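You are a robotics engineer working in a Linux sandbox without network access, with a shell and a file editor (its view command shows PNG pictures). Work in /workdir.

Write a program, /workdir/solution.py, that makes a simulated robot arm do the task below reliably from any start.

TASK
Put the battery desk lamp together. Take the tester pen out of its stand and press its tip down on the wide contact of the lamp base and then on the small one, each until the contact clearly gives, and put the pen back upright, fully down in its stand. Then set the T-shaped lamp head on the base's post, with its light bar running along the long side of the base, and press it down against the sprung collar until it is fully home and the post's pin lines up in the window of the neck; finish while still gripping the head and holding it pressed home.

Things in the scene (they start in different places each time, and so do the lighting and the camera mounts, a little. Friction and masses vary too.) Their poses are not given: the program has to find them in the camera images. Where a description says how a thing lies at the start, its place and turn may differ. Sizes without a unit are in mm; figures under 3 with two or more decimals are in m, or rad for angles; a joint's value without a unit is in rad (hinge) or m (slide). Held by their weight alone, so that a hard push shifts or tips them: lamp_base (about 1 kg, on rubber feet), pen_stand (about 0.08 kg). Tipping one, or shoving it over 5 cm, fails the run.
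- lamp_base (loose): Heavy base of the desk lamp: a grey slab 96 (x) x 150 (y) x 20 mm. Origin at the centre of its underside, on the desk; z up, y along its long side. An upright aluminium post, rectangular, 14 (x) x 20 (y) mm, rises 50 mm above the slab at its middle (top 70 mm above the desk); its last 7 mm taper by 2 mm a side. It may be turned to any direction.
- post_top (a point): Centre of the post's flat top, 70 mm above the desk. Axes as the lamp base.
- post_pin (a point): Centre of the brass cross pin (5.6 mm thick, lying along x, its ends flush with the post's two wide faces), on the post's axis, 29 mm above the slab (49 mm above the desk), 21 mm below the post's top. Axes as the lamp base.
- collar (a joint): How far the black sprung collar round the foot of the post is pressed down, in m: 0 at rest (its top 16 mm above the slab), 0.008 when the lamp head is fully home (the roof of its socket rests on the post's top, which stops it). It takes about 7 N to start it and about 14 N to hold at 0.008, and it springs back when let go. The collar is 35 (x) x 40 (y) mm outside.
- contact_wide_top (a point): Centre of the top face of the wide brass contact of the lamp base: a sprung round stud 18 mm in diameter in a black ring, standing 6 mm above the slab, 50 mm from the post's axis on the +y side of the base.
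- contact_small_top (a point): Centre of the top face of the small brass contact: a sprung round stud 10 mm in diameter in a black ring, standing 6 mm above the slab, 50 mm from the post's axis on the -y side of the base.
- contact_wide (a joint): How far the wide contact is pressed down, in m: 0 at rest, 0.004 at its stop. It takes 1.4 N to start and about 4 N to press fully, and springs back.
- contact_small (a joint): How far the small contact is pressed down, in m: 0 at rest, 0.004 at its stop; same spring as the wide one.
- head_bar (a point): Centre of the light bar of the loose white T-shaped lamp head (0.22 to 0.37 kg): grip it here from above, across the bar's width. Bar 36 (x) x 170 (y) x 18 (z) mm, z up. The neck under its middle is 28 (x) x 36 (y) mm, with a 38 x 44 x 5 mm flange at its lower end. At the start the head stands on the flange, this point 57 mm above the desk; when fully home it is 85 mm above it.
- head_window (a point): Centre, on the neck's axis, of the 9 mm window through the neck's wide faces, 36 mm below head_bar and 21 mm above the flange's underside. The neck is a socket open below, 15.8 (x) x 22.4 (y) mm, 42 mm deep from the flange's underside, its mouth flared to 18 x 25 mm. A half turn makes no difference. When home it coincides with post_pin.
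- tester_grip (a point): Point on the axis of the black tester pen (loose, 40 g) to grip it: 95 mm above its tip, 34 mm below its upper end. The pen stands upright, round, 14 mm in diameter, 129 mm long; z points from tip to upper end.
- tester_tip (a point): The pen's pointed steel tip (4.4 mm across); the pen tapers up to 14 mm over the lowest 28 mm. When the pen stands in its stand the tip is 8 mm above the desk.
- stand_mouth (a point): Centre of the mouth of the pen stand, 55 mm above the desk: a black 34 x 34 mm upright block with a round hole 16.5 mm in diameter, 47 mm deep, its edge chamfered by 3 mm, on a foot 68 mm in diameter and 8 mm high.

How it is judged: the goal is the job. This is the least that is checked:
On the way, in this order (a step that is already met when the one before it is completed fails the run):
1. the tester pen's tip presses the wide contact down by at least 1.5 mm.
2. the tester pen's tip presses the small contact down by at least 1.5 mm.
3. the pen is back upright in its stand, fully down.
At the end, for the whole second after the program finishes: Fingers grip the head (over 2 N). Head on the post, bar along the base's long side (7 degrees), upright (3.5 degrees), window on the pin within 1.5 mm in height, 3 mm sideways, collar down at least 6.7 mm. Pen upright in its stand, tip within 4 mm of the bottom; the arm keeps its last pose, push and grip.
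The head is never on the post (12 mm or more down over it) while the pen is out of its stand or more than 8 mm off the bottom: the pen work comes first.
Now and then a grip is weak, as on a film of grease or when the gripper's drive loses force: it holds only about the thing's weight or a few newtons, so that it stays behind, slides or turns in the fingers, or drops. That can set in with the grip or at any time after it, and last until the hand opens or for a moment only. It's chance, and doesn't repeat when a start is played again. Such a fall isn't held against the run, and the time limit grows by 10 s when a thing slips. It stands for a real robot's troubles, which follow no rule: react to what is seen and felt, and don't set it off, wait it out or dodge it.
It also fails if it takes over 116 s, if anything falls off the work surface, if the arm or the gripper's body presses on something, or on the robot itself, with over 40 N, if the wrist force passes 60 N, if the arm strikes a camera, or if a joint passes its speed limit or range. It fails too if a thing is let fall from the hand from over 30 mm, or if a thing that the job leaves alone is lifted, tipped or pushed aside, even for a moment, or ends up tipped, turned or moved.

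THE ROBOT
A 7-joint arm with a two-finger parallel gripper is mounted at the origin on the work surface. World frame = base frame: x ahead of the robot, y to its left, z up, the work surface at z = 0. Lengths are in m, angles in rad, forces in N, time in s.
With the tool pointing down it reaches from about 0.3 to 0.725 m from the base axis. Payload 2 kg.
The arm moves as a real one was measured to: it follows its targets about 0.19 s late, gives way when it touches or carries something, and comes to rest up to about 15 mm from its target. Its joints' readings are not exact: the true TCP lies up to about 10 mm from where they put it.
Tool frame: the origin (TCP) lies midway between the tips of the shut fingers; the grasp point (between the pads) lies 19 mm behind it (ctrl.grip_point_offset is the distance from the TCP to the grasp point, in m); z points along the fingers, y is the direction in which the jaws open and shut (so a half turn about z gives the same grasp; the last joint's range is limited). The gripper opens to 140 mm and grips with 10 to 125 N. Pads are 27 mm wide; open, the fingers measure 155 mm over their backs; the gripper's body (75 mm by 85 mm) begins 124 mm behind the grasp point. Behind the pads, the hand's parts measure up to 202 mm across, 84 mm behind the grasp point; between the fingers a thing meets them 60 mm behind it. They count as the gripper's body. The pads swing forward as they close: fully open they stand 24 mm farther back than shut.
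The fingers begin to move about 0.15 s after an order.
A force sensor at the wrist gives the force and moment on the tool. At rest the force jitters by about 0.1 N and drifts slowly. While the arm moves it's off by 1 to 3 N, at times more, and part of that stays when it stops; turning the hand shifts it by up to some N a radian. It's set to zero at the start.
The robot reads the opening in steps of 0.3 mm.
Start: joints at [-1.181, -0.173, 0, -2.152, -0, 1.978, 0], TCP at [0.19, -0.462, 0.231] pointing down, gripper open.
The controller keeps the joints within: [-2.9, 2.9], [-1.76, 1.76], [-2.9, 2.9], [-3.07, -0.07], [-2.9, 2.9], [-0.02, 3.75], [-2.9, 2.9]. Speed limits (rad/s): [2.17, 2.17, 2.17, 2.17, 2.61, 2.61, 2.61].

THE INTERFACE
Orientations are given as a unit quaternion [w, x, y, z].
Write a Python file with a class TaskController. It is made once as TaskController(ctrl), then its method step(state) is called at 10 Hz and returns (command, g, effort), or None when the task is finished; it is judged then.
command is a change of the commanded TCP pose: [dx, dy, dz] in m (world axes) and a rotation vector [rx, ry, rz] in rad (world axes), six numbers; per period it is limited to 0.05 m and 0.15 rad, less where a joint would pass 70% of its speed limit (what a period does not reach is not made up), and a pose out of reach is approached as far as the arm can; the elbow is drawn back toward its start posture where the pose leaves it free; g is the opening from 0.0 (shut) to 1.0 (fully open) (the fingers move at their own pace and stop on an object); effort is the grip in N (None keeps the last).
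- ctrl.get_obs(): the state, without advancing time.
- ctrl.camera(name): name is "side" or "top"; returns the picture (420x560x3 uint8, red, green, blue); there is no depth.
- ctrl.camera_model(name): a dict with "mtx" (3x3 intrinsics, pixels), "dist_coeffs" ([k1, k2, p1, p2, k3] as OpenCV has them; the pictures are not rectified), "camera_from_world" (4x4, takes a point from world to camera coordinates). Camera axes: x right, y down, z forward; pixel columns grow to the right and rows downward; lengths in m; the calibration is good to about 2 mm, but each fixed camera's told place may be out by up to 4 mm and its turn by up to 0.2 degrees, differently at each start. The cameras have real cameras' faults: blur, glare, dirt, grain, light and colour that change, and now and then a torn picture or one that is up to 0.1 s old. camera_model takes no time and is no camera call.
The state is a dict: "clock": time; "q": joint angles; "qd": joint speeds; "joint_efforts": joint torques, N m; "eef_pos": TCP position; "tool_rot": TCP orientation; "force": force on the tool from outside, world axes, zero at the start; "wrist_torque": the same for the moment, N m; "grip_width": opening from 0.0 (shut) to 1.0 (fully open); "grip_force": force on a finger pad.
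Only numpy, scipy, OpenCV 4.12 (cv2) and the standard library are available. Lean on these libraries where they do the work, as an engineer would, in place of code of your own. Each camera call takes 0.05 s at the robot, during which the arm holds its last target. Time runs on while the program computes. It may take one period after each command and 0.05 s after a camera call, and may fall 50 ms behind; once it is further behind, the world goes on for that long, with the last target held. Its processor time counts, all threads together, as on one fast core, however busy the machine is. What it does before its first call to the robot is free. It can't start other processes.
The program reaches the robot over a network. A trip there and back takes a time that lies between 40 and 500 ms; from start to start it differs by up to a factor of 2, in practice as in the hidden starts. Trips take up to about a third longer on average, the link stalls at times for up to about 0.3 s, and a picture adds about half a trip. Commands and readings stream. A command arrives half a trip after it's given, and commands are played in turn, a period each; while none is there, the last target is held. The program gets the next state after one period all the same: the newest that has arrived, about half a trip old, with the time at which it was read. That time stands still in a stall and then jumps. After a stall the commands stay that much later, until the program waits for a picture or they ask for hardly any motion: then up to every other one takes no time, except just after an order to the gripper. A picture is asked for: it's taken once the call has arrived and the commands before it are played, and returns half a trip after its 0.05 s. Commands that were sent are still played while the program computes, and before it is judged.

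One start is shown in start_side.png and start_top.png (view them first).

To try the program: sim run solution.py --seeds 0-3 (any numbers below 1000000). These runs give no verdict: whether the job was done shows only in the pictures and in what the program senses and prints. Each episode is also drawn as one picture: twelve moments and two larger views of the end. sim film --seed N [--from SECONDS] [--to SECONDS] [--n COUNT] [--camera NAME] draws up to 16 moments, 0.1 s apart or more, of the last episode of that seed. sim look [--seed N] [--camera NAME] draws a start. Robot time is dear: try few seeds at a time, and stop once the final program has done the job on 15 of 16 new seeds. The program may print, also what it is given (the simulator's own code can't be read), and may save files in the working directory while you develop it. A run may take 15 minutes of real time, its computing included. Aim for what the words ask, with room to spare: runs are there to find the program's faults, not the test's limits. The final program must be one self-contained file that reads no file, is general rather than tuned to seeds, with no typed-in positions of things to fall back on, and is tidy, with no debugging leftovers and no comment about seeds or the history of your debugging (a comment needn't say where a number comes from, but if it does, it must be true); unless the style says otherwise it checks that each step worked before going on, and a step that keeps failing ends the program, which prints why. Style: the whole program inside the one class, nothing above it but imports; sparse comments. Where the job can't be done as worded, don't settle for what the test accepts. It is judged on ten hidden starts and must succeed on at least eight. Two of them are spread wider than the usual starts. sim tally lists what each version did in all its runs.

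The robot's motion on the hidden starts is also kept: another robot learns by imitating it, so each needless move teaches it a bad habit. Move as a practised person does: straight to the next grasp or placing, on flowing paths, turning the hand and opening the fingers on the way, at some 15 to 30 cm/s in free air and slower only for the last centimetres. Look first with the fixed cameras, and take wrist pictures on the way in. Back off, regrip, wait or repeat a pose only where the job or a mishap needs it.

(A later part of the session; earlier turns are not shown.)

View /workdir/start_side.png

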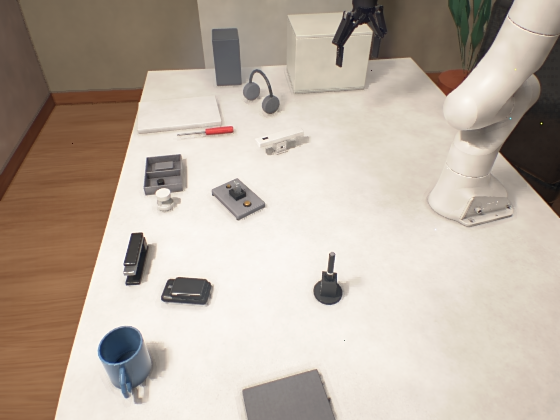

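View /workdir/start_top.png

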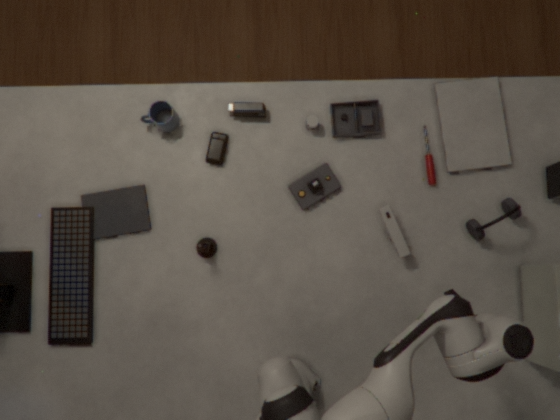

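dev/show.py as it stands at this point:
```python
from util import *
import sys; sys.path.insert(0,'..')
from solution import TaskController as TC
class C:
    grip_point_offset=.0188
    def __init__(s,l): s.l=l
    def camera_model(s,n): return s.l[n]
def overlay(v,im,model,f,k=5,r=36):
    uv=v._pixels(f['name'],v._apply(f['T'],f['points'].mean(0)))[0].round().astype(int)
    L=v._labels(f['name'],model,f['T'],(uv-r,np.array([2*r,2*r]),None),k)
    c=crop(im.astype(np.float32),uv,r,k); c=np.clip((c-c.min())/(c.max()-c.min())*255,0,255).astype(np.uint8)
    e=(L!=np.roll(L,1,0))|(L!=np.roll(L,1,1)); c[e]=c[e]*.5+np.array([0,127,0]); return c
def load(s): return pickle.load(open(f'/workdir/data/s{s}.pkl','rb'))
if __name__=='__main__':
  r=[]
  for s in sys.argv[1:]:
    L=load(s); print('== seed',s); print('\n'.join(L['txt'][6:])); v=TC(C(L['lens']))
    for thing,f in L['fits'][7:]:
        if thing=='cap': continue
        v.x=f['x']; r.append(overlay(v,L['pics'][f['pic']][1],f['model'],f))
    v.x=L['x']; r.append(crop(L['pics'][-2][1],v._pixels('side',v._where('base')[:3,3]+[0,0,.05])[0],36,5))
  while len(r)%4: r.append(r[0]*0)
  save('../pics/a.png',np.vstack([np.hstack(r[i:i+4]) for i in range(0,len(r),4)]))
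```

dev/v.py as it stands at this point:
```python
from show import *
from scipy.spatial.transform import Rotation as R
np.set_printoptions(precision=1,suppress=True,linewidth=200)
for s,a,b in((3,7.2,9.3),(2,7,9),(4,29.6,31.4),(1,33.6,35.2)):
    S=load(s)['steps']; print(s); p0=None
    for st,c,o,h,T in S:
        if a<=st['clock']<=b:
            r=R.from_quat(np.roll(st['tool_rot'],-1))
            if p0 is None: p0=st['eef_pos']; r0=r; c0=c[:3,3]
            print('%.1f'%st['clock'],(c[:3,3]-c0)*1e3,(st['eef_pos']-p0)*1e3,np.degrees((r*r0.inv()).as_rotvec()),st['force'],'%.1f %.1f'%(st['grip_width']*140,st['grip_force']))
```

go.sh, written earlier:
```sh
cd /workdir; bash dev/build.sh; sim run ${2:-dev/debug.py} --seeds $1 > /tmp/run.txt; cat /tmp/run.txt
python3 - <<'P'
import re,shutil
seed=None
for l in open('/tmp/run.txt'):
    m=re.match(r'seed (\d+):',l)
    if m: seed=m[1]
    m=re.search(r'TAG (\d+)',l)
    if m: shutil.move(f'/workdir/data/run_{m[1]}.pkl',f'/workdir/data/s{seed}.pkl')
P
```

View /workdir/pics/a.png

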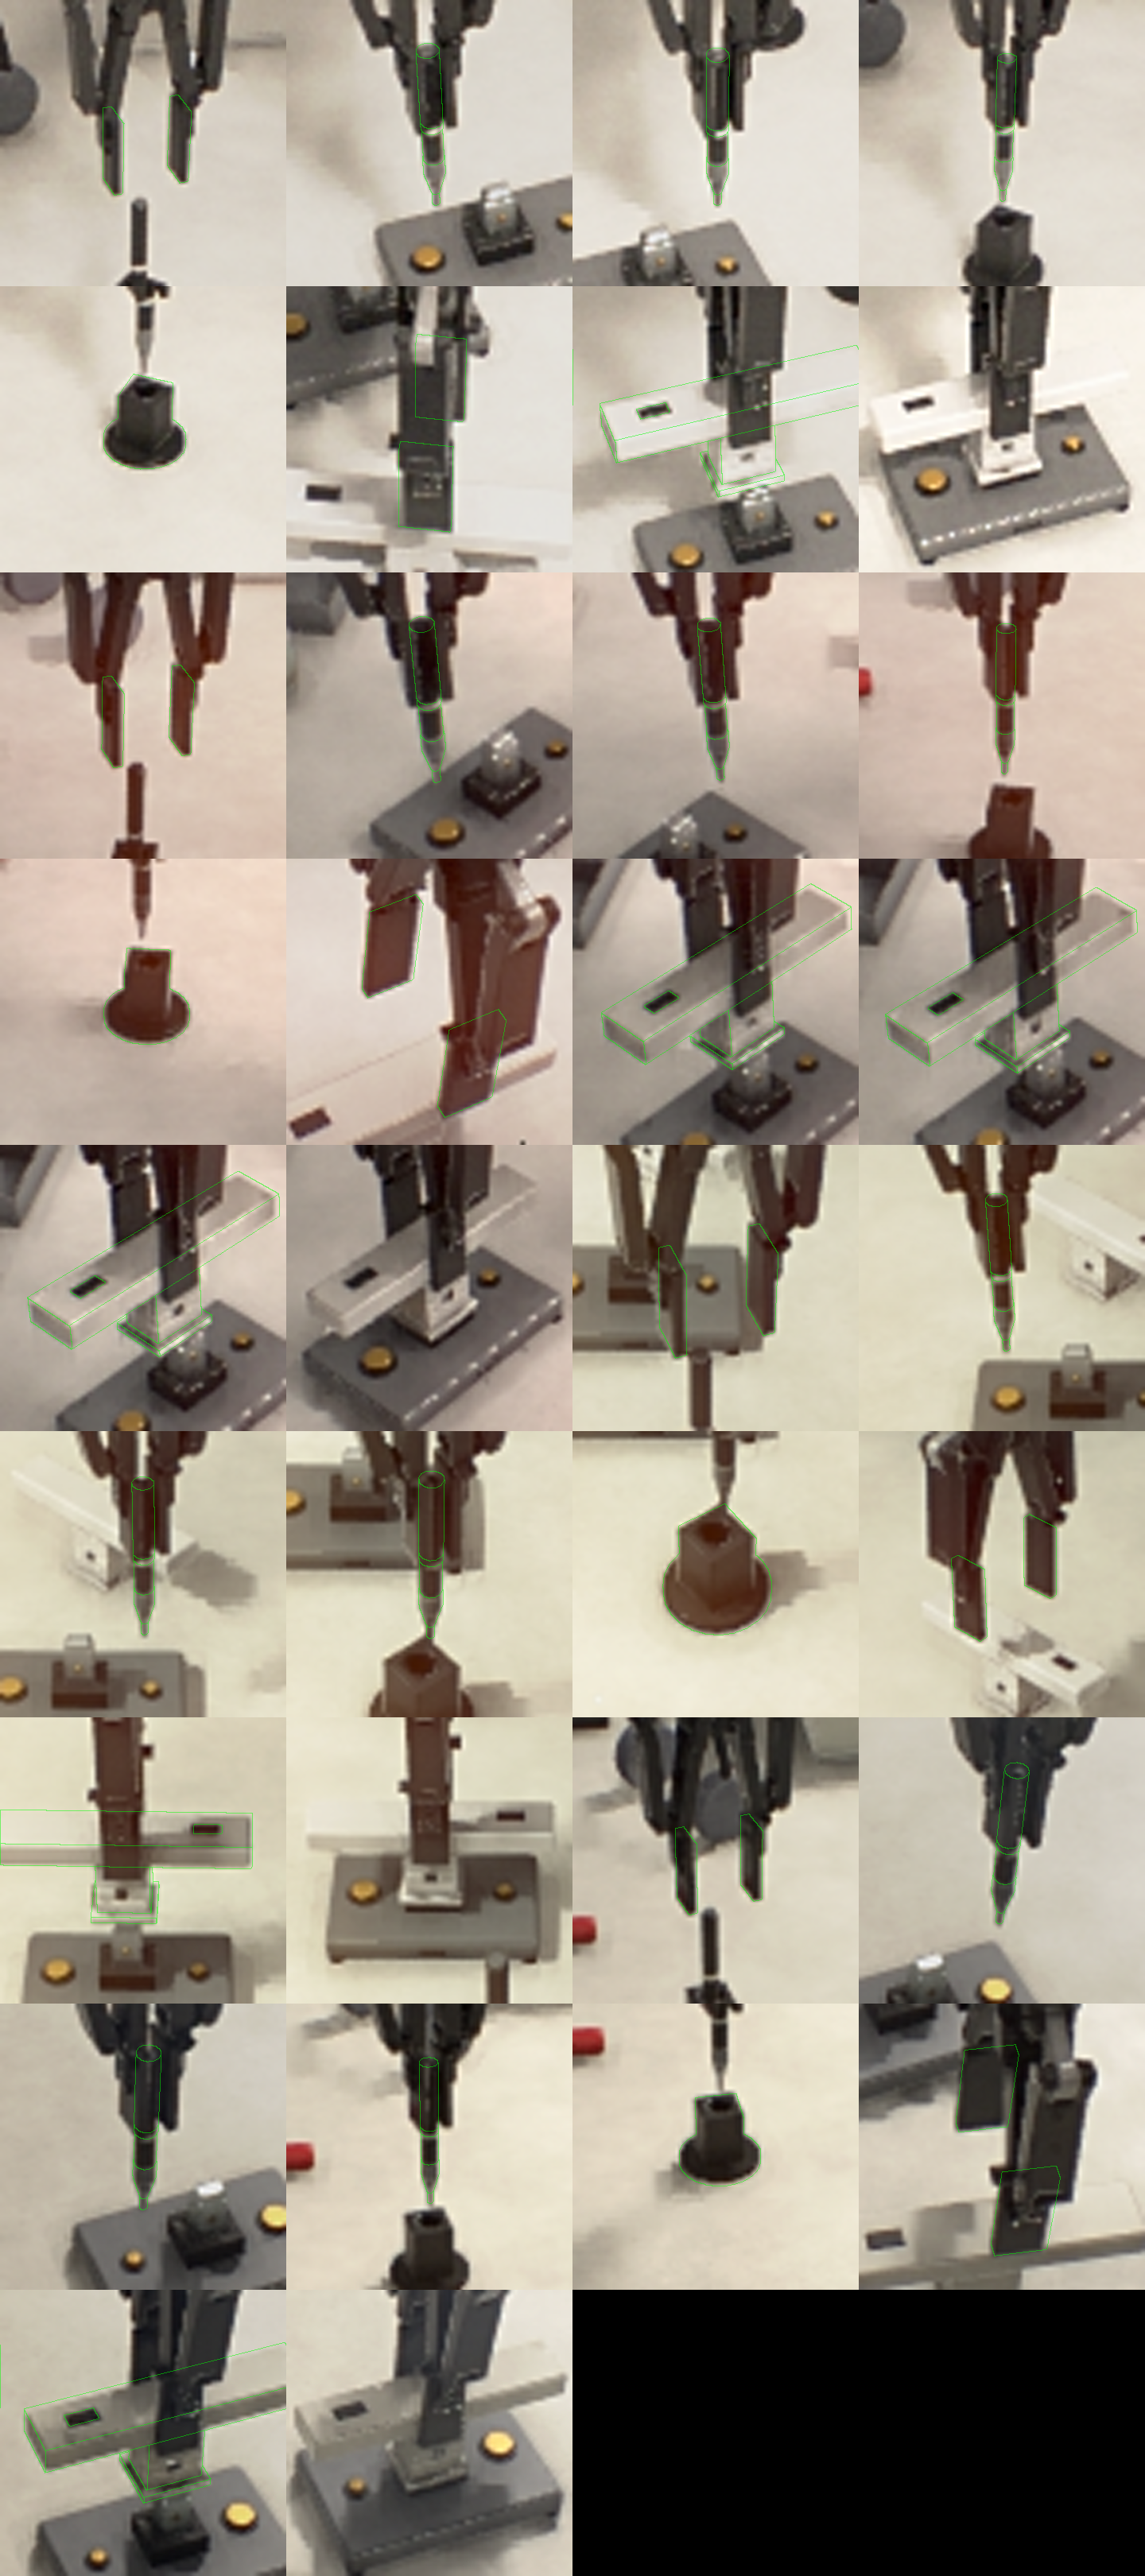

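```bash
cd /workdir/dev; cat > v.py <<'E'
from show import *
np.set_printoptions(precision=1,suppress=True,linewidth=200)
for s,a,b in((6,29.5,32),(5,30.5,33),(8,11,13.3),(8,15.5,17.5)):
    L=load(s);S=L['steps']; v=TC(C(L['lens'])); v.x=L['x']; print(s,v._where('base')[:2,3]*1e3,np.degrees(v._yaw(v._where('base')))); c0=None
    for st,c,o,h,T in S:
        if a<=st['clock']<=b:
            if c0 is None: c0=c
            print('%.1f'%st['clock'],v._between(c0,c)*1e3,(T[:3,3]-v._where('base')[:3,3])*1e3,T[:2,2]*1e3,st['force'],st['wrist_torque']*10,st['grip_force'])
E
python3 v.py; cat >> dbg.py <<'E'
    def _test_contact(s):
        r=yield from super()._test_contact()
        if SNAP: st=s.state; s._picture('side'); s.L.setdefault('snap',[]).append(len(s.L['pics'])-1)
        return r
SNAP=True
E
bash go.sh 8 >/dev/null; python3 show.py 8 | grep -A1 -e lower -e held| head -30; cat > v2.py <<'E'
from show import *
r=[]
for s in sys.argv[1:]:
  L=load(s); v=TC(C(L['lens']))
  for i in L['snap']:
    n,im,v.state,v.x,v.P,v.holding,v.gripped,bd=L['pics'][i]; T=v._where('held'); uv=v._pixels('side',T[:3,3]+[0,0,.01])[0]
    r.append(np.vstack([crop(a,uv,18,14) for a in (im,L['pics'][1][1])]))
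save('../pics/b.png',np.hstack(r))
E
python3 v2.py 8
```

View /workdir/pics/b.png

```text
6 [669.3  63.1] -45.24143631308039
29.5 [0. 0. 0. 0. 0. 0.] [ -8.1  13.  102.2] [-32.2  -2.5] [-1.2 -2.  -2. ] [-3.1  0.2 -0.8] 81.64656021467636
29.6 [0. 0. 0. 0. 0. 0.] [-1.5  3.2 93.4] [-26.7  -2.6] [-1.5 -1.8 -3.3] [-3.3  0.5 -0.9] 81.6665892222045
29.8 [-1.2 -1.7 -3.5 -2.6  0.2 -0.2] [ 6.   2.9 85.1] [-24.4  -3.8] [-1.2 -2.  -3.3] [-2.9  0.6 -0.8] 81.68234296352352
30.6 [-1.7 -2.4 -8.9 -3.7  0.3 -0.3] [ 6.8  2.6 85.8] [-25.7  -4.6] [-2.  -1.4 -2.8] [-1.8  1.2 -0.8] 81.66725128947292
30.7 [ -1.9  -2.7 -12.4  -4.1   0.3  -0.3] [ 6.7  2.7 85.7] [-25.7  -4.6] [-2.  -1.2 -2.9] [-1.7  1.2 -0.8] 81.667116993533
30.8 [ -2.   -2.8 -14.6  -4.3   0.3  -0.3] [ 6.7  2.7 85.7] [-25.7  -4.6] [-1.9 -1.  -3. ] [-1.7  1.1 -0.8] 81.66649766712226
30.8 [ -2.   -2.8 -16.8  -4.3   0.3  -0.3] [ 6.7  2.7 85.7] [-25.7  -4.6] [-1.9 -1.  -3. ] [-1.7  1.1 -0.8] 81.66649766712226
31.0 [ -2.   -2.8 -19.   -4.4   0.3  -0.3] [ 6.   2.1 83.5] [-22.4  -4.9] [-2.  -1.2 -2.2] [-1.8  1.  -0.8] 81.66792571346605
31.1 [ -2.   -2.8 -21.2  -4.4   0.3  -0.3] [ 4.8  1.7 80.1] [-17.4  -5. ] [-2.  -1.7 -3.2] [-1.9  1.  -0.8] 81.68592138954409
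31.2 [ -2.   -2.8 -23.4  -4.4   0.3  -0.3] [ 3.4  1.4 76.5] [-12.1  -5. ] [-1.9 -1.5 -3.1] [-2.   0.8 -0.8] 81.70924415810191
31.3 [ -2.8  -3.4 -25.6  -4.4   0.3  -0.3] [ 2.3  1.4 73.7] [-7.8 -5.4] [-2.5 -1.  -3. ] [-1.9  0.8 -0.8] 81.7211275360205
31.4 [ -3.2  -3.9 -27.8  -4.4   0.3  -0.3] [ 2.   1.7 71.6] [-5.7 -6. ] [-2.4 -1.2 -2.8] [-1.8  0.7 -0.8] 81.71905281526392
31.5 [ -3.2  -3.9 -30.   -4.4   0.3  -0.3] [ 2.4  1.9 71. ] [-6.6 -6.9] [-2.5 -1.6 -0.3] [-2.3  1.9 -0.9] 81.9416409698647
31.6 [ -3.2  -3.9 -32.2  -4.4   0.3  -0.3] [ 2.7  2.1 71. ] [-7.2 -7.7] [-2.8 -1.3 -0.2] [-2.7  2.7 -0.8] 81.94869731017889
31.7 [ -3.2  -3.9 -34.4  -4.4   0.3  -0.3] [ 2.8  2.1 70.8] [-7.4 -8.5] [-2.9 -1.2  1.7] [-2.4  4.6 -0.9] 82.15802432766964
31.8 [ -6.6  -4.2 -34.2  -5.1   8.6  -0.3] [ 3.   1.9 70.4] [-7.9 -9.3] [-3.2 -1.3  3.2] [-2.2  6.2 -0.9] 82.30404704598982
31.9 [ -8.9  -4.4 -31.6  -5.7  14.1  -0.3] [ 3.3  2.  70.2] [ -8.8 -10.1] [-3.9 -1.2  4.6] [-2.7  7.3 -0.8] 82.45931342610675
5 [519.9  78.7] -77.09841442382918
30.5 [0. 0. 0. 0. 0. 0.] [ 8.2  3.8 93.9] [-0.9  3.3] [-0.9 -2.1 -3. ] [-3.1  0.7  0.5] 81.38622259215026
30.6 [-1.7 -0.4 -3.5 -1.4  0.3 -0.5] [ 8.2  1.5 87.9] [-3.2  0.2] [-0.5 -1.8 -2.4] [-2.6  1.   0.6] 81.39093032064466
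31.3 [-2.4 -0.6 -9.6 -2.   0.4 -0.7] [ 8.2  1.6 87.9] [-3.2  0.2] [-0.7 -1.3 -2.2] [-1.6  0.8  0.6] 81.39887119017203
31.4 [ -2.6  -0.7 -13.9  -2.2   0.4  -0.7] [ 8.2  1.6 87.9] [-3.2  0.2] [-1.  -1.4 -2.2] [-1.7  0.9  0.5] 81.398434872699
31.4 [ -2.8  -0.7 -16.1  -2.3   0.5  -0.8] [ 8.2  1.6 87.9] [-3.2  0.2] [-0.6 -1.3 -2.1] [-1.6  0.8  0.5] 81.39852794886338
31.6 [ -2.8  -0.7 -18.3  -2.3   0.5  -0.8] [ 8.2  1.6 87.8] [-3.3  0.1] [-0.7 -1.5 -2. ] [-1.6  0.8  0.5] 81.3993718197753
31.7 [ -2.8  -0.7 -20.5  -2.3   0.5  -0.8] [ 7.9  1.8 86.5] [-4.3 -0. ] [-0.4 -1.5 -2.3] [-1.6  0.5  0.5] 81.40191527530533
31.8 [ -2.8  -0.7 -22.7  -2.3   0.5  -0.8] [ 6.6  1.9 83.3] [-5.3 -0.2] [-0.4 -1.6 -2.2] [-1.6  0.7  0.6] 81.40309525230805
31.9 [ -2.8  -0.7 -24.9  -2.3   0.5  -0.8] [ 4.7  2.  79.5] [-5.3 -0.2] [-0.5 -1.3 -2.1] [-1.6  1.1  0.6] 81.40193584818462
32.0 [ -3.8  -1.4 -27.1  -2.3   0.5  -0.8] [ 3.2  2.  76.4] [-5.  -0.1] [-0.4 -1.3 -2.6] [-1.6  1.1  0.5] 81.40061572712511
32.1 [ -4.3  -1.8 -29.3  -2.3   0.5  -0.8] [ 2.6  2.  74.2] [-5.2 -0.1] [-0.9 -1.2 -2.2] [-1.6  1.1  0.5] 81.40058019598655
32.1 [ -4.6  -2.1 -31.5  -2.3   0.5  -0.8] [ 2.5  1.9 72.9] [-5.7 -0.1] [-0.8 -1.7 -2.2] [-1.6  1.   0.6] 81.40137564443648
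32.3 [ -4.9  -2.2 -33.7  -2.3   0.5  -0.8] [ 2.6  1.8 70.6] [-6.4 -0.1] [-0.5 -1.3 -2.2] [-1.6  1.   0.6] 81.40452120278042
32.4 [ -4.9  -2.2 -35.9  -2.3   0.5  -0.8] [ 2.1  1.6 68.9] [-5.3  0.2] [-2.  -1.5  0.6] [-3.   6.5  0.5] 81.79849588464549
32.5 [ -4.6  -2.1 -38.1  -2.3   0.5  -0.8] [ 1.2  1.2 67.2] [-4.8  0.3] [-0.8 -1.1 -1.6] [-2.2  2.3  0.5] 81.55294169098852
32.5 [ -4.3  -1.8 -40.3  -2.3   0.5  -0.8] [ 0.8  0.6 65.1] [-4.9  0.3] [-1.  -1.5 -1.7] [-3.5  2.2  0.5] 81.54058826962682
32.6 [ -4.3  -1.8 -44.4  -2.3   0.5  -0.8] [ 0.3 -0.3 62.6] [-4.7  0.5] [-1.1 -1.8 -1.8] [-3.7  2.3  0.5] 81.54692095642076
32.8 [ -4.3  -1.8 -48.5  -2.3   0.5  -0.8] [ 0.1 -0.7 60.1] [-5.1  0.5] [-0.6 -1.6 -2.6] [-2.   1.5  0.6] 81.4637936352483
32.9 [ -4.3  -1.8 -52.7  -2.3   0.5  -0.8] [ 0.  -0.5 57.7] [-5.5  0.6] [-0.7 -2.6 -2.3] [-6.5  1.8  0.6] 81.53949826628377
33.0 [ -4.3  -1.8 -56.8  -2.3   0.5  -0.8] [-0.  -0.8 55.5] [-5.3  0.8] [-0.9 -1.2 -2.3] [-2.1  2.   0.5] 81.48119101984321
8 [452.7 156.5] 103.69248089081678
11.1 [0. 0. 0. 0. 0. 0.] [-49.8 -19.3  76.7] [ 0.8 10.4] [-0.3  0.3 -0.2] [ 0.7 -0.1 -0. ] 58.28191329359015
11.2 [-0.   0.4 -9.   0.2 -0.1  0.4] [-49.7 -19.1  76.6] [ 0.5 10.1] [-0. -0.  0.] [0.3 0.  0.1] 58.28306018589501
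11.3 [ -0.    0.5 -16.6   0.3  -0.2   0.6] [-49.1 -17.5  75.5] [-2.1  7.9] [0.1 0.2 0.4] [ 0.3 -0.2  0.1] 58.27975298391266
11.4 [ -0.    0.6 -22.5   0.3  -0.2   0.6] [-48.8 -14.6  71.6] [-4.7  4.4] [ 0.  -0.1  0.1] [ 0.5 -0.1  0.1] 58.27935491465723
11.5 [ -0.1  -1.4 -26.6   0.3  -0.2   0.7] [-49.2 -12.3  65.4] [-5.6  2. ] [ 0.1  0.1 -0.3] [0.7 0.1 0. ] 58.28018110913945
11.6 [  0.1  -2.5 -28.1   0.3  -0.2   0.7] [-49.9 -11.2  56.1] [-5.3  1.4] [-0.   0.6  0.2] [0.7 0.1 0.1] 58.28160538312204
11.7 [  0.3  -2.5 -29.8   0.3  -0.2   0.7] [-50.4 -11.1  48. ] [-4.1  1.4] [-0.1  0.3 -0.3] [0.5 0.1 0. ] 58.28167898469019
11.8 [  0.7  -2.  -31.6   0.3  -0.2   0.7] [-50.9 -11.3  39.5] [-2.4  1.5] [-0.   0.1 -0.2] [0.6 0.  0. ] 58.28190383315814
11.9 [  1.   -1.4 -33.3   0.3  -0.2   0.7] [-51.1 -12.1  33.5] [-0.8  1.4] [ 0.1  0.3 -0.5] [ 0.6 -0.   0. ] 58.28292123194842
12.0 [  1.2  -0.4 -35.2   0.3  -0.2   0.7] [-51.1 -13.4  29.8] [0.4 1.3] [-0.1  0.4 -0.9] [ 0.3 -0.   0.1] 58.28307989984751
12.1 [  1.1   0.5 -37.    0.3  -0.2   0.7] [-50.6 -14.2  27.9] [0.3 1.1] [ 0.1  0.2 -0.8] [ 0.2 -0.1  0.1] 58.28447328402035
12.2 [  0.8   0.4 -38.6   0.3  -0.2   0.7] [-50.  -14.3  27. ] [-0.7  1. ] [-0.5 -0.1  0.9] [-0.2  1.1 -0. ] 58.3183028059284
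12.3 [  0.8   0.4 -40.    0.3  -0.2   0.7] [-49.2 -13.8  26.7] [-2.6  1.2] [-0.2 -0.1  1.5] [-0.5  1.1  0. ] 58.324576771269676
12.4 [  0.8   0.4 -41.4   0.3  -0.2   0.7] [-48.6 -13.1  26.2] [-4.3  1.5] [-0.  -0.4  1.8] [-0.9  1.1  0. ] 58.33279197544016
12.5 [  0.8   0.4 -42.7   0.3  -0.2   0.7] [-48.  -12.3  25.3] [-5.7  2. ] [ 0.  -0.1  2.3] [-1.5  1.2  0. ] 58.359898571557096
12.6 [  0.8   0.4 -43.5   0.3  -0.2   0.7] [-47.7 -12.1  24.8] [-6.5  2.5] [-1.3 -0.6  4.7] [-2.2  4.1 -0. ] 58.90547142518699
12.7 [ -2.4  -0.8 -43.3  -2.5   7.5   0.7] [-47.9 -12.7  22.4] [-7.   1.7] [-1.2 -0.3  5.3] [-2.3  4.7 -0. ] 58.90946903367421
12.8 [ -4.6  -1.6 -40.7  -4.4  12.8   0.7] [-47.6 -12.6  22.4] [-7.9  1.5] [-1.2 -0.4  6.2] [-2.   5.  -0.1] 58.8983171210657
12.9 [ -5.6  -1.9 -33.   -5.2  15.1   0.7] [-47.3 -12.5  22.3] [-8.8  1.4] [-1.5 -0.2  6.5] [-2.1  5.4 -0.1] 58.93861547295273
13.0 [ -5.6  -1.9 -20.2  -5.2  15.3   0.7] [-47.2 -12.4  22.3] [-9.3  1.3] [-1.2 -0.2  6.6] [-2.1  5.2 -0. ] 58.97560322272966
13.1 [-3.8 -1.5 -4.7 -5.  15.   0.8] [-47.3 -12.4  22.3] [-9.3  1.3] [-1.  -0.4  5.9] [-1.6  2.8 -0. ] 58.96336185976679
13.2 [ 2.3  0.1 11.7 -4.2 14.   1.3] [-47.3 -12.4  22.4] [-9.3  0.9] [-0.4 -0.1  4.2] [-1.7  1.6 -0. ] 58.785088249453565
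13.3 [14.4  3.2 27.7 -2.8 12.3  2.1] [-47.3 -12.3  22.5] [-9.1  0.2] [-0.2 -0.2  2.4] [-2.   0.6  0. ] 58.60018714459102
8 [452.7 156.5] 103.69248089081678
15.5 [0. 0. 0. 0. 0. 0.] [47.1 12.3 55.5] [-0.5 -8.9] [-0.4  0.5  0.7] [ 0.2 -0.2  0. ] 58.43563192444435
15.6 [ 0.  -0.  -1.7 -0.  -0.   0. ] [46.9 12.2 46.2] [ 1.9 -8.3] [ 0.3  0.6 -0.1] [ 0.2 -0.1  0. ] 58.43355274595524
15.7 [ 0.3 -0.  -3.5 -0.  -0.   0. ] [46.6 12.1 39.1] [ 3.8 -7.8] [-0.2 -0.  -0.9] [ 0.2 -0.1  0.1] 58.43225477973647
15.8 [ 0.5 -0.1 -5.3 -0.  -0.   0. ] [46.6 12.1 34.4] [ 4.8 -7.6] [-0.1 -0.1 -0.7] [ 0.2 -0.1  0. ] 58.431674784314964
15.9 [ 0.5 -0.1 -7.  -0.  -0.   0. ] [46.7 12.2 32. ] [ 4.9 -7.7] [-0.   0.3 -0.5] [ 0.3 -0.1 -0. ] 58.431655829481315
16.0 [ 0.5 -0.1 -8.8 -0.  -0.   0. ] [47.  12.4 30.8] [ 4.2 -7.9] [ 0.   0.2 -0.4] [ 0.2 -0.2  0. ] 58.43240147215511
16.1 [  0.5  -0.1 -10.5  -0.   -0.    0. ] [47.3 12.4 29.8] [ 3.3 -8.1] [-0.1  0.1 -0.4] [ 0.2 -0.1  0.1] 58.4332113944356
16.2 [  0.5  -0.1 -12.2  -0.   -0.    0. ] [47.5 12.4 28.8] [ 2.7 -8.2] [-0.1  0.1 -0.2] [ 0.2 -0.1  0.1] 58.433320437416114
16.3 [  0.5  -0.1 -13.9  -0.   -0.    0. ] [47.6 12.3 27. ] [ 2.5 -8.2] [ 0.1  0.4 -0.1] [ 0.2 -0.1  0.1] 58.43335396305065
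16.4 [  0.5  -0.1 -15.5  -0.   -0.    0. ] [47.7 12.3 25.2] [ 2.6 -8.2] [-0.4  0.3  0.3] [0.1 0.6 0. ] 58.45266300681487
16.5 [  0.5  -0.1 -16.9  -0.   -0.    0. ] [47.7 12.3 24.2] [ 2.5 -8.2] [-0.5  0.2  1.6] [-0.3  1.7  0.1] 58.4642727590699
16.6 [  0.5  -0.1 -18.2  -0.   -0.    0. ] [48.  12.4 23.8] [ 1.7 -8.3] [-0.6  0.3  2. ] [-0.4  1.9 -0. ] 58.468347393154545
16.7 [  0.5  -0.1 -19.5  -0.   -0.    0. ] [48.2 12.4 23.4] [ 0.9 -8.5] [-0.5  0.3  2.5] [-0.4  2.2  0.1] 58.480220566266325
16.8 [  0.5  -0.1 -20.4  -0.   -0.    0. ] [48.3 12.4 22.7] [ 0.2 -8.6] [-1.3 -0.2  4.4] [-1.   4.5  0. ] 58.795386975007204
16.9 [  0.5  -0.1 -21.3  -0.   -0.    0. ] [48.6 12.5 22.7] [-0.6 -8.8] [-0.9 -0.   4.3] [-1.   3.9  0. ] 58.78833147345631
17.0 [ -2.7  -1.2 -21.1  -2.6   7.8   0. ] [48.8 12.4 22.2] [-0.9 -8.8] [-1.5  0.1  5.3] [-1.2  4.9  0. ] 58.82047812016026
17.1 [ -5.   -1.9 -18.5  -4.4  13.2   0. ] [48.9 12.4 22.1] [-1.3 -8.8] [-1.5  0.   6.5] [-1.5  6.1  0. ] 58.901285876381735
17.2 [ -5.9  -2.2 -10.8  -5.2  15.5   0. ] [49.1 12.5 22.1] [-1.8 -8.9] [-1.6 -0.   6.6] [-1.6  5.8  0. ] 58.92301918123394
17.3 [-6.  -2.3  2.  -5.2 15.7  0. ] [49.1 12.5 22.1] [-2.1 -8.9] [-1.7 -0.1  7.6] [-1.6  6.6  0. ] 58.99152758816854
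17.4 [-6.  -2.6 17.2 -5.2 15.6  0. ] [49.1 12.5 22. ] [-2.1 -8.8] [-1.5 -0.1  7.7] [-1.8  6.2 -0. ] 58.99579956228763
5.6 lower 1.2s False err [ 0.03 -0.56 -6.2  -3.33  2.03 -8.07] 
       149.5:0.2 149.5:0.1 149.5:-0.2 149.2:0.1 147.0:0.9 142.7:1.0 133.6:-0.1 122.7:-0.1 112.6:-0.7 103.5:-0.8 96.0:-0.2 90.4:-0.4
6.1 grip pen 11.89 58.30 [ 0.3  -0.77  1.18 -1.68] held [-0.68  0.    1.14 -0.01 -1.56  0.  ]
9.4 obs held side True m 0.97 r_mm [-0.41  2.07] sig 0.77 sd [0.5  1.84]
11.0 lower 1.6s True err [ -2.34  -0.55 -10.27   1.5    7.91  -6.27] 
       71.5:0.7 65.5:0.1 56.2:-0.0 47.2:-0.5 39.9:0.6 33.4:-0.6 30.0:-0.9 28.4:1.9 28.2:2.3 27.6:3.0 27.3:4.3 27.3:6.2
--
12.5 obs held side True m 0.97 r_mm [-0.35  2.33] sig 0.92 sd [0.51 2.01]
14.2 lower 1.7s True err [-2.14 -0.25 -8.19 -0.09  6.32 -6.15] 
       54.4:0.1 46.8:-0.5 40.5:0.2 35.4:-0.4 31.6:-0.2 29.3:0.2 27.8:1.0 26.8:2.1 26.2:2.4 25.3:4.8 25.3:4.9 25.2:6.3
--
16.6 obs held side True m 0.97 r_mm [-1.67  0.26] sig 1.36 sd [0.42 1.34]
18.6 lower 2.0s True err [-0.97 -0.51 -6.02 -7.23  1.32  1.06] 
       39.3:-0.5 34.8:-0.4 33.2:-0.5 30.3:-0.1 29.0:-0.5 27.9:0.1 26.8:-0.0 25.3:1.2 24.3:1.9 23.6:2.4 23.0:4.6 23.0:5.7
--
20.1 obs held side True m 0.97 r_mm [0.24 1.27] sig 0.61 sd [0.44 1.91]
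22.2 lower 2.1s True err [-1.07 -0.59 -5.75 -5.67  2.08  0.64] 
       45.5:-0.2 38.6:-0.0 33.4:0.1 30.3:-0.2 28.5:-0.2 27.1:-0.1 25.5:0.0 24.3:2.3 23.7:2.6 23.0:3.2 22.8:4.6 22.7:5.8
--
25.6 obs held side True m 0.95 r_mm [1.11 2.69] sig 1.22 sd [0.64 1.92]
25.6 obs stand side True m 0.98 r_mm [-0.68  0.14  0.21] sig 0.08 sd [0.5  0.98 0.89]
27.7 lower 2.1s True err [ 0.06  0.66 -5.99 -0.23  2.45  6.36] 
       51.6:0.1 44.2:0.5 34.6:-0.4 26.3:-0.2 19.7:-0.2 15.1:-0.3 12.6:-0.4 11.6:-0.1 10.7:0.2 9.5:0.2 7.9:0.2 7.0:4.8
--
33.4 lower 1.1s False err [ 0.57 -0.15 -3.99  1.25  2.43 19.47] 
       87.2:0.0 87.5:-0.0 87.5:-0.4 87.5:-0.5 87.1:0.4 84.5:1.0 78.6:-0.3 71.0:-0.1 61.3:-0.2 53.0:-0.4 46.8:-0.5 42.2:-0.0
33.9 grip head 33.39 61.16 [ 1.61 -0.29  1.34 -8.69] held [-1.14 -0.    1.4   0.02 -8.63  0.  ]
36.3 obs held side True m 0.88 r_mm [0.54 0.27] sig 0.35 sd [0.76 0.57]
39.6 lower 3.3s True err [-2.51 -1.3  -4.   -6.71 16.32  9.19] 
       53.1:0.1 49.0:0.2 44.1:-0.1 38.9:0.2 35.1:6.5 34.7:7.8 34.0:8.2 32.0:9.9 29.7:11.7 28.1:12.9 27.0:17.8 27.0:18.9
```

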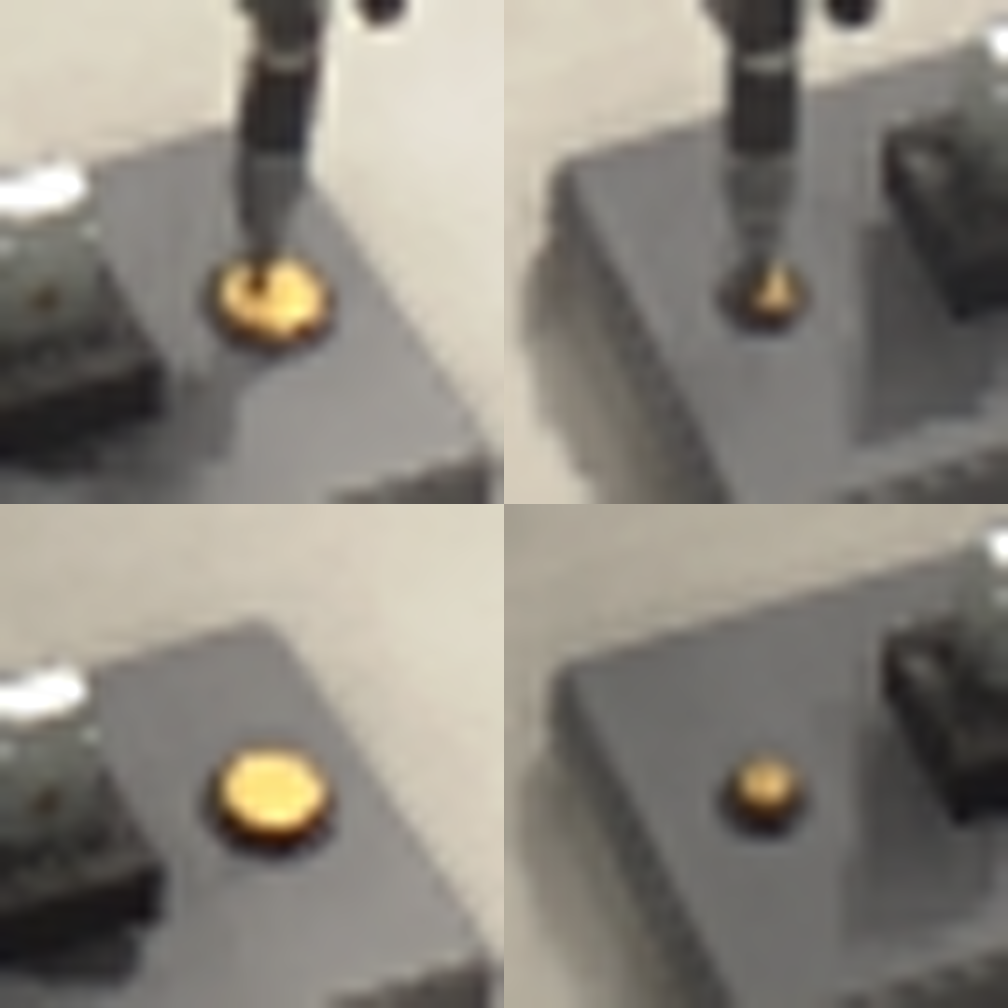

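```bash
cd /workdir/dev; python3 show.py 8 | grep -v '^    ' | head -24; cat > v.py <<'E'
from show import *
np.set_printoptions(precision=1,suppress=True,linewidth=200)
L=load(8)
for e in L['events']: print(e[0],e[1]['clock'],e[1]['eef_pos']*1e3,e[2])
for s in (5,6,7):
  for e in load(s)['events']: print(s,e[0],e[1]['clock'],e[1]['eef_pos']*1e3,e[2])
print([(round(x[0]['clock'],1),round(x[0]['grip_force'])) for x in L['steps'] if x[3] and x[0]['grip_force']<55])
E
python3 v.py; cat > cal.py <<'E'
from show import *
np.set_printoptions(precision=2,suppress=True,linewidth=200)
class K(TC):
    def __init__(s,c,cx,cP):
        super().__init__(c); n=len(s.x); s.n=n
        s.x=np.r_[s.x,cx]; P=np.zeros((n+len(cx),)*2); P[:n,:n]=s.P; P[n:,n:]=cP; s.P=P
        s.P[s.slot['joints'],s.slot['joints']]=np.eye(7)*JS**2
    def _hand_error(s,x):
        c=x[s.n:]; tau=s.state['joint_efforts']*[0,1,0,1,0,0,0]
        return super()._hand_error(x)+s._kinematics()[1]@(c[3:10]+tau*c[[10,10,10,11,10,10,10]]/20)
    def _where(s,t,x=None):
        T=super()._where(t,x)
        return T@s._pose((s.x if x is None else x)[s.n:s.n+3]) if t=='cap' else T
    def _update(s,m,noise,gate=np.inf):
        r=np.atleast_1d(m(s.x)); H=np.array([(m(s.x+dx)-r)/1e-4 for dx in 1e-4*np.eye(len(s.x))]).T; S=H@s.P@H.T+noise
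        s.ll+=min(r@np.linalg.solve(S,r),20)+np.linalg.slogdet(S)[1]
        return super()._update(m,noise,gate)
seeds=sys.argv[1:]
def run(prior,js,dr):
    global JS; JS=js
    cx=np.zeros(12); cP=np.diag(np.array(prior)**2+1e-14); ll=0
    for sd in seeds:
        L=load(sd); v=K(C(L['lens']),cx,cP); v.ll=0; ev=[]
        for i,(th,f) in enumerate(L['fits']): ev.append((L['pics'][f['pic']][2]['clock']*(i>5),i,'fit',L['pics'][f['pic']][2],th,f))
        for e in L['events']: ev.append((e[1]['clock'],99,e[0],e[1],e[2],None))
        seen=set(); p=None
        for t,i,k,st,a,f in sorted(ev,key=lambda e:e[:2]):
            v.state=st
            if p is not None: v._loosen('drift',[dr*np.sqrt(np.linalg.norm(st['eef_pos']-p))]*3)
            p=st['eef_pos']
            if k=='fit':
                if a in('base','stand','head') and a not in seen: seen.add(a); v._reset(a,[*f['T'][:2,3],v._yaw(f['T'])],[.05,.05,.5])
                elif a=='stand' and i>6: v._loosen('stand',[.01,.01,.3])
                if a=='held' and not hasattr(v,'gripped'): continue
                f=dict(f); T=f['T']
                v._observe(a,f,.4 if a=='cap' else .22)
            elif k=='grip': v._note_grip(*a)
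            else: v._felt_height(a)
        cx,cP=v.x[v.n:],v.P[v.n:,v.n:]; ll+=v.ll
    print('js',js,'dr',dr,'ll %.1f'%ll,'cap',cx[:3]*1e3,'j',cx[3:10]*1e3,'flex',cx[10:]*1e3,'\n      sd',np.sqrt(np.diag(cP))*1e3)
for pr in([.01,.01,.02]+[0]*9,[.01,.01,.02]+[.005]*7+[0,0],[.01,.01,.02]+[0]*7+[.005]*2):
    for js,dr in((.004,.0015),(.002,.0015),(.004,.003),(.002,.003)): run(pr,js,dr)
E
python3 cal.py 5 6 7 8
```

```text
== seed 8
0.6 obs cap top True m 0.90 r_mm [-0.7   1.04] sig 0.30 sd [0.59 0.72]
4.0 obs hand side True m 0.95 r_mm [-3.91 -5.06] sig 1.48 sd [0.72 1.49]
4.4 obs cap top True m 0.98 r_mm [-0.43  4.8 ] sig 1.19 sd [0.42 0.49]
5.6 lower 1.2s False err [ 0.03 -0.56 -6.2  -3.33  2.03 -8.07] 
6.1 grip pen 11.89 58.30 [ 0.3  -0.77  1.18 -1.68] held [-0.68  0.    1.14 -0.01 -1.56  0.  ]
9.4 obs held side True m 0.97 r_mm [-0.41  2.07] sig 0.77 sd [0.5  1.84]
11.0 lower 1.6s True err [ -2.34  -0.55 -10.27   1.5    7.91  -6.27] 
11.0 !!!!!! the contact did not give as it should (1.1 mm)
11.0 felt 21.50 True [5.77] 3.03
12.5 obs held side True m 0.97 r_mm [-0.35  2.33] sig 0.92 sd [0.51 2.01]
14.2 lower 1.7s True err [-2.14 -0.25 -8.19 -0.09  6.32 -6.15] 
14.2 felt 22.00 True [3.19] 2.82
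16.6 obs held side True m 0.97 r_mm [-1.67  0.26] sig 1.36 sd [0.42 1.34]
18.6 lower 2.0s True err [-0.97 -0.51 -6.02 -7.23  1.32  1.06] 
18.6 !!!!!! the contact did not give as it should (1.1 mm)
18.6 felt 21.50 True [1.52] 0.89
20.1 obs held side True m 0.97 r_mm [0.24 1.27] sig 0.61 sd [0.44 1.91]
22.2 lower 2.1s True err [-1.07 -0.59 -5.75 -5.67  2.08  0.64] 
22.2 felt 22.00 True [0.75] 0.74
25.6 obs held side True m 0.95 r_mm [1.11 2.69] sig 1.22 sd [0.64 1.92]
25.6 obs stand side True m 0.98 r_mm [-0.68  0.14  0.21] sig 0.08 sd [0.5  0.98 0.89]
27.7 lower 2.1s True err [ 0.06  0.66 -5.99 -0.23  2.45  6.36] 
27.7 felt 8.00 True [-1.01] 0.84
grip 6.0833 [ 519.3 -255.5   89.8] ('pen', 'stand', 0.008)
felt 11.0 [408.6 145.9 108.1] 0.0215
felt 14.2167 [409.  147.2 108.1] 0.022
felt 18.5583 [506.6 171.6 108.5] 0.0215
felt 22.1833 [506.7 172.3 108.5] 0.022
felt 27.7167 [ 519.4 -253.5   92.9] 0.008
grip 33.85 [453.1 351.1  44. ] ('head', 'head', 0.0)
5 grip 7.6 [ 396.9 -234.1   86.6] ('pen', 'stand', 0.008)
5 felt 13.15 [574.5  87.8 101.3] 0.022
5 felt 17.525 [475.9  69.  100.9] 0.022
5 felt 22.4667 [ 396.9 -233.9   86.5] 0.008
5 grip 28.4083 [514.8 275.4  43.3] ('head', 'head', 0.0)
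6 grip 6.5583 [ 490.  -190.7   89. ] ('pen', 'stand', 0.008)
6 felt 11.8083 [708.8  95.5 106.1] 0.022
6 felt 16.2167 [636.8  25.5 105.7] 0.022
6 felt 21.05 [ 490.2 -190.2   89.2] 0.008
6 grip 27.05 [469.4 351.   42.6] ('head', 'head', 0.0)
6 felt 31.8417 [677.9  61.5 114.1] 0.07
6 felt 34.9833 [678.2  60.5 114.1] 0.07
7 grip 7.7917 [491.9 172.8  88.9] ('pen', 'stand', 0.008)
7 felt 12.5833 [559.2 -24.1 103.5] 0.022
7 felt 17.3083 [460.2  -8.7 103. ] 0.022
7 felt 21.825 [491.7 171.1  89. ] 0.008
7 grip 26.8917 [ 472.4 -180.5   43.9] ('head', 'head', 0.0)
[(7.2, 4), (36.8, 51), (36.9, 51), (37.0, 51), (37.1, 51), (37.2, 51), (37.3, 51), (37.4, 51), (37.5, 51), (37.6, 51), (37.7, 51), (37.8, 51), (37.9, 51), (38.0, 51), (38.1, 51), (38.2, 51), (38.3, 51), (38.4, 51), (38.5, 51), (38.6, 51), (38.7, 51), (38.8, 51), (38.9, 51), (39.0, 51), (39.1, 51)]
js 0.004 dr 0.0015 ll -188.6 cap [ 3.92  5.23 10.64] j [ 0.  0.  0. -0.  0. -0.  0.] flex [-0. -0.] 
      sd [1.58 1.12 4.56 0.   0.   0.   0.   0.   0.   0.   0.   0.  ]
js 0.002 dr 0.0015 ll -169.7 cap [ 5.    3.83 11.62] j [ 0.  0.  0. -0.  0. -0.  0.] flex [-0. -0.] 
      sd [1.45 0.97 4.34 0.   0.   0.   0.   0.   0.   0.   0.   0.  ]
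js 0.004 dr 0.003 ll -193.2 cap [ 4.33  5.1  10.18] j [ 0.  0.  0. -0.  0. -0.  0.] flex [-0. -0.] 
      sd [1.72 1.26 5.19 0.   0.   0.   0.   0.   0.   0.   0.   0.  ]
js 0.002 dr 0.003 ll -183.4 cap [ 5.8   4.08 12.56] j [ 0.  0.  0. -0.  0. -0.  0.] flex [-0. -0.] 
      sd [1.54 1.11 4.9  0.   0.   0.   0.   0.   0.   0.   0.   0.  ]
js 0.004 dr 0.0015 ll -195.3 cap [ 3.41  6.72 11.07] j [ 2.16  3.21  5.86 -3.65 -0.11 -2.92 -0.41] flex [-0.  0.] 
      sd [1.78 1.7  4.66 3.77 2.59 3.6  3.15 4.29 3.74 4.96 0.   0.  ]
js 0.002 dr 0.0015 ll -198.2 cap [ 3.2   6.54 11.06] j [ 2.35  3.6   6.46 -4.12  0.24 -3.51 -0.49] flex [-0. -0.] 
      sd [1.74 1.65 4.58 3.62 2.2  3.42 2.9  4.24 3.62 4.96 0.   0.  ]
js 0.004 dr 0.003 ll -199.9 cap [3.32 6.44 9.03] j [ 2.35  2.74  5.38 -4.16  0.36 -2.94 -0.13] flex [-0. -0.] 
      sd [1.97 1.84 5.36 3.85 2.92 3.7  3.32 4.44 3.96 4.98 0.   0.  ]
js 0.002 dr 0.003 ll -204.9 cap [3.26 6.3  9.01] j [ 2.67  2.98  5.8  -4.7   0.61 -3.31 -0.17] flex [-0. -0.] 
      sd [1.93 1.78 5.25 3.71 2.64 3.54 3.12 4.41 3.87 4.98 0.   0.  ]
js 0.004 dr 0.0015 ll -168.2 cap [ 4.35  5.59 10.88] j [ 0.  0.  0. -0.  0. -0. -0.] flex [-1.78 -3.16] 
      sd [1.6  1.13 4.67 0.   0.   0.   0.   0.   0.   0.   0.91 2.2 ]
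js 0.002 dr 0.0015 ll -147.4 cap [ 4.55  4.63 10.23] j [ 0.  0.  0. -0.  0. -0.  0.] flex [-2.21 -4.39] 
      sd [1.53 0.98 4.58 0.   0.   0.   0.   0.   0.   0.   0.79 1.74]
js 0.004 dr 0.003 ll -192.3 cap [4.29 5.42 9.26] j [ 0.  0.  0. -0.  0. -0.  0.] flex [-1.38 -4.18] 
      sd [1.77 1.26 5.35 0.   0.   0.   0.   0.   0.   0.   1.15 2.38]
js 0.002 dr 0.003 ll -188.4 cap [4.59 4.52 9.4 ] j [ 0.  0.  0. -0.  0. -0.  0.] flex [-1.65 -5.21] 
      sd [1.68 1.12 5.23 0.   0.   0.   0.   0.   0.   0.   1.05 1.97]
```

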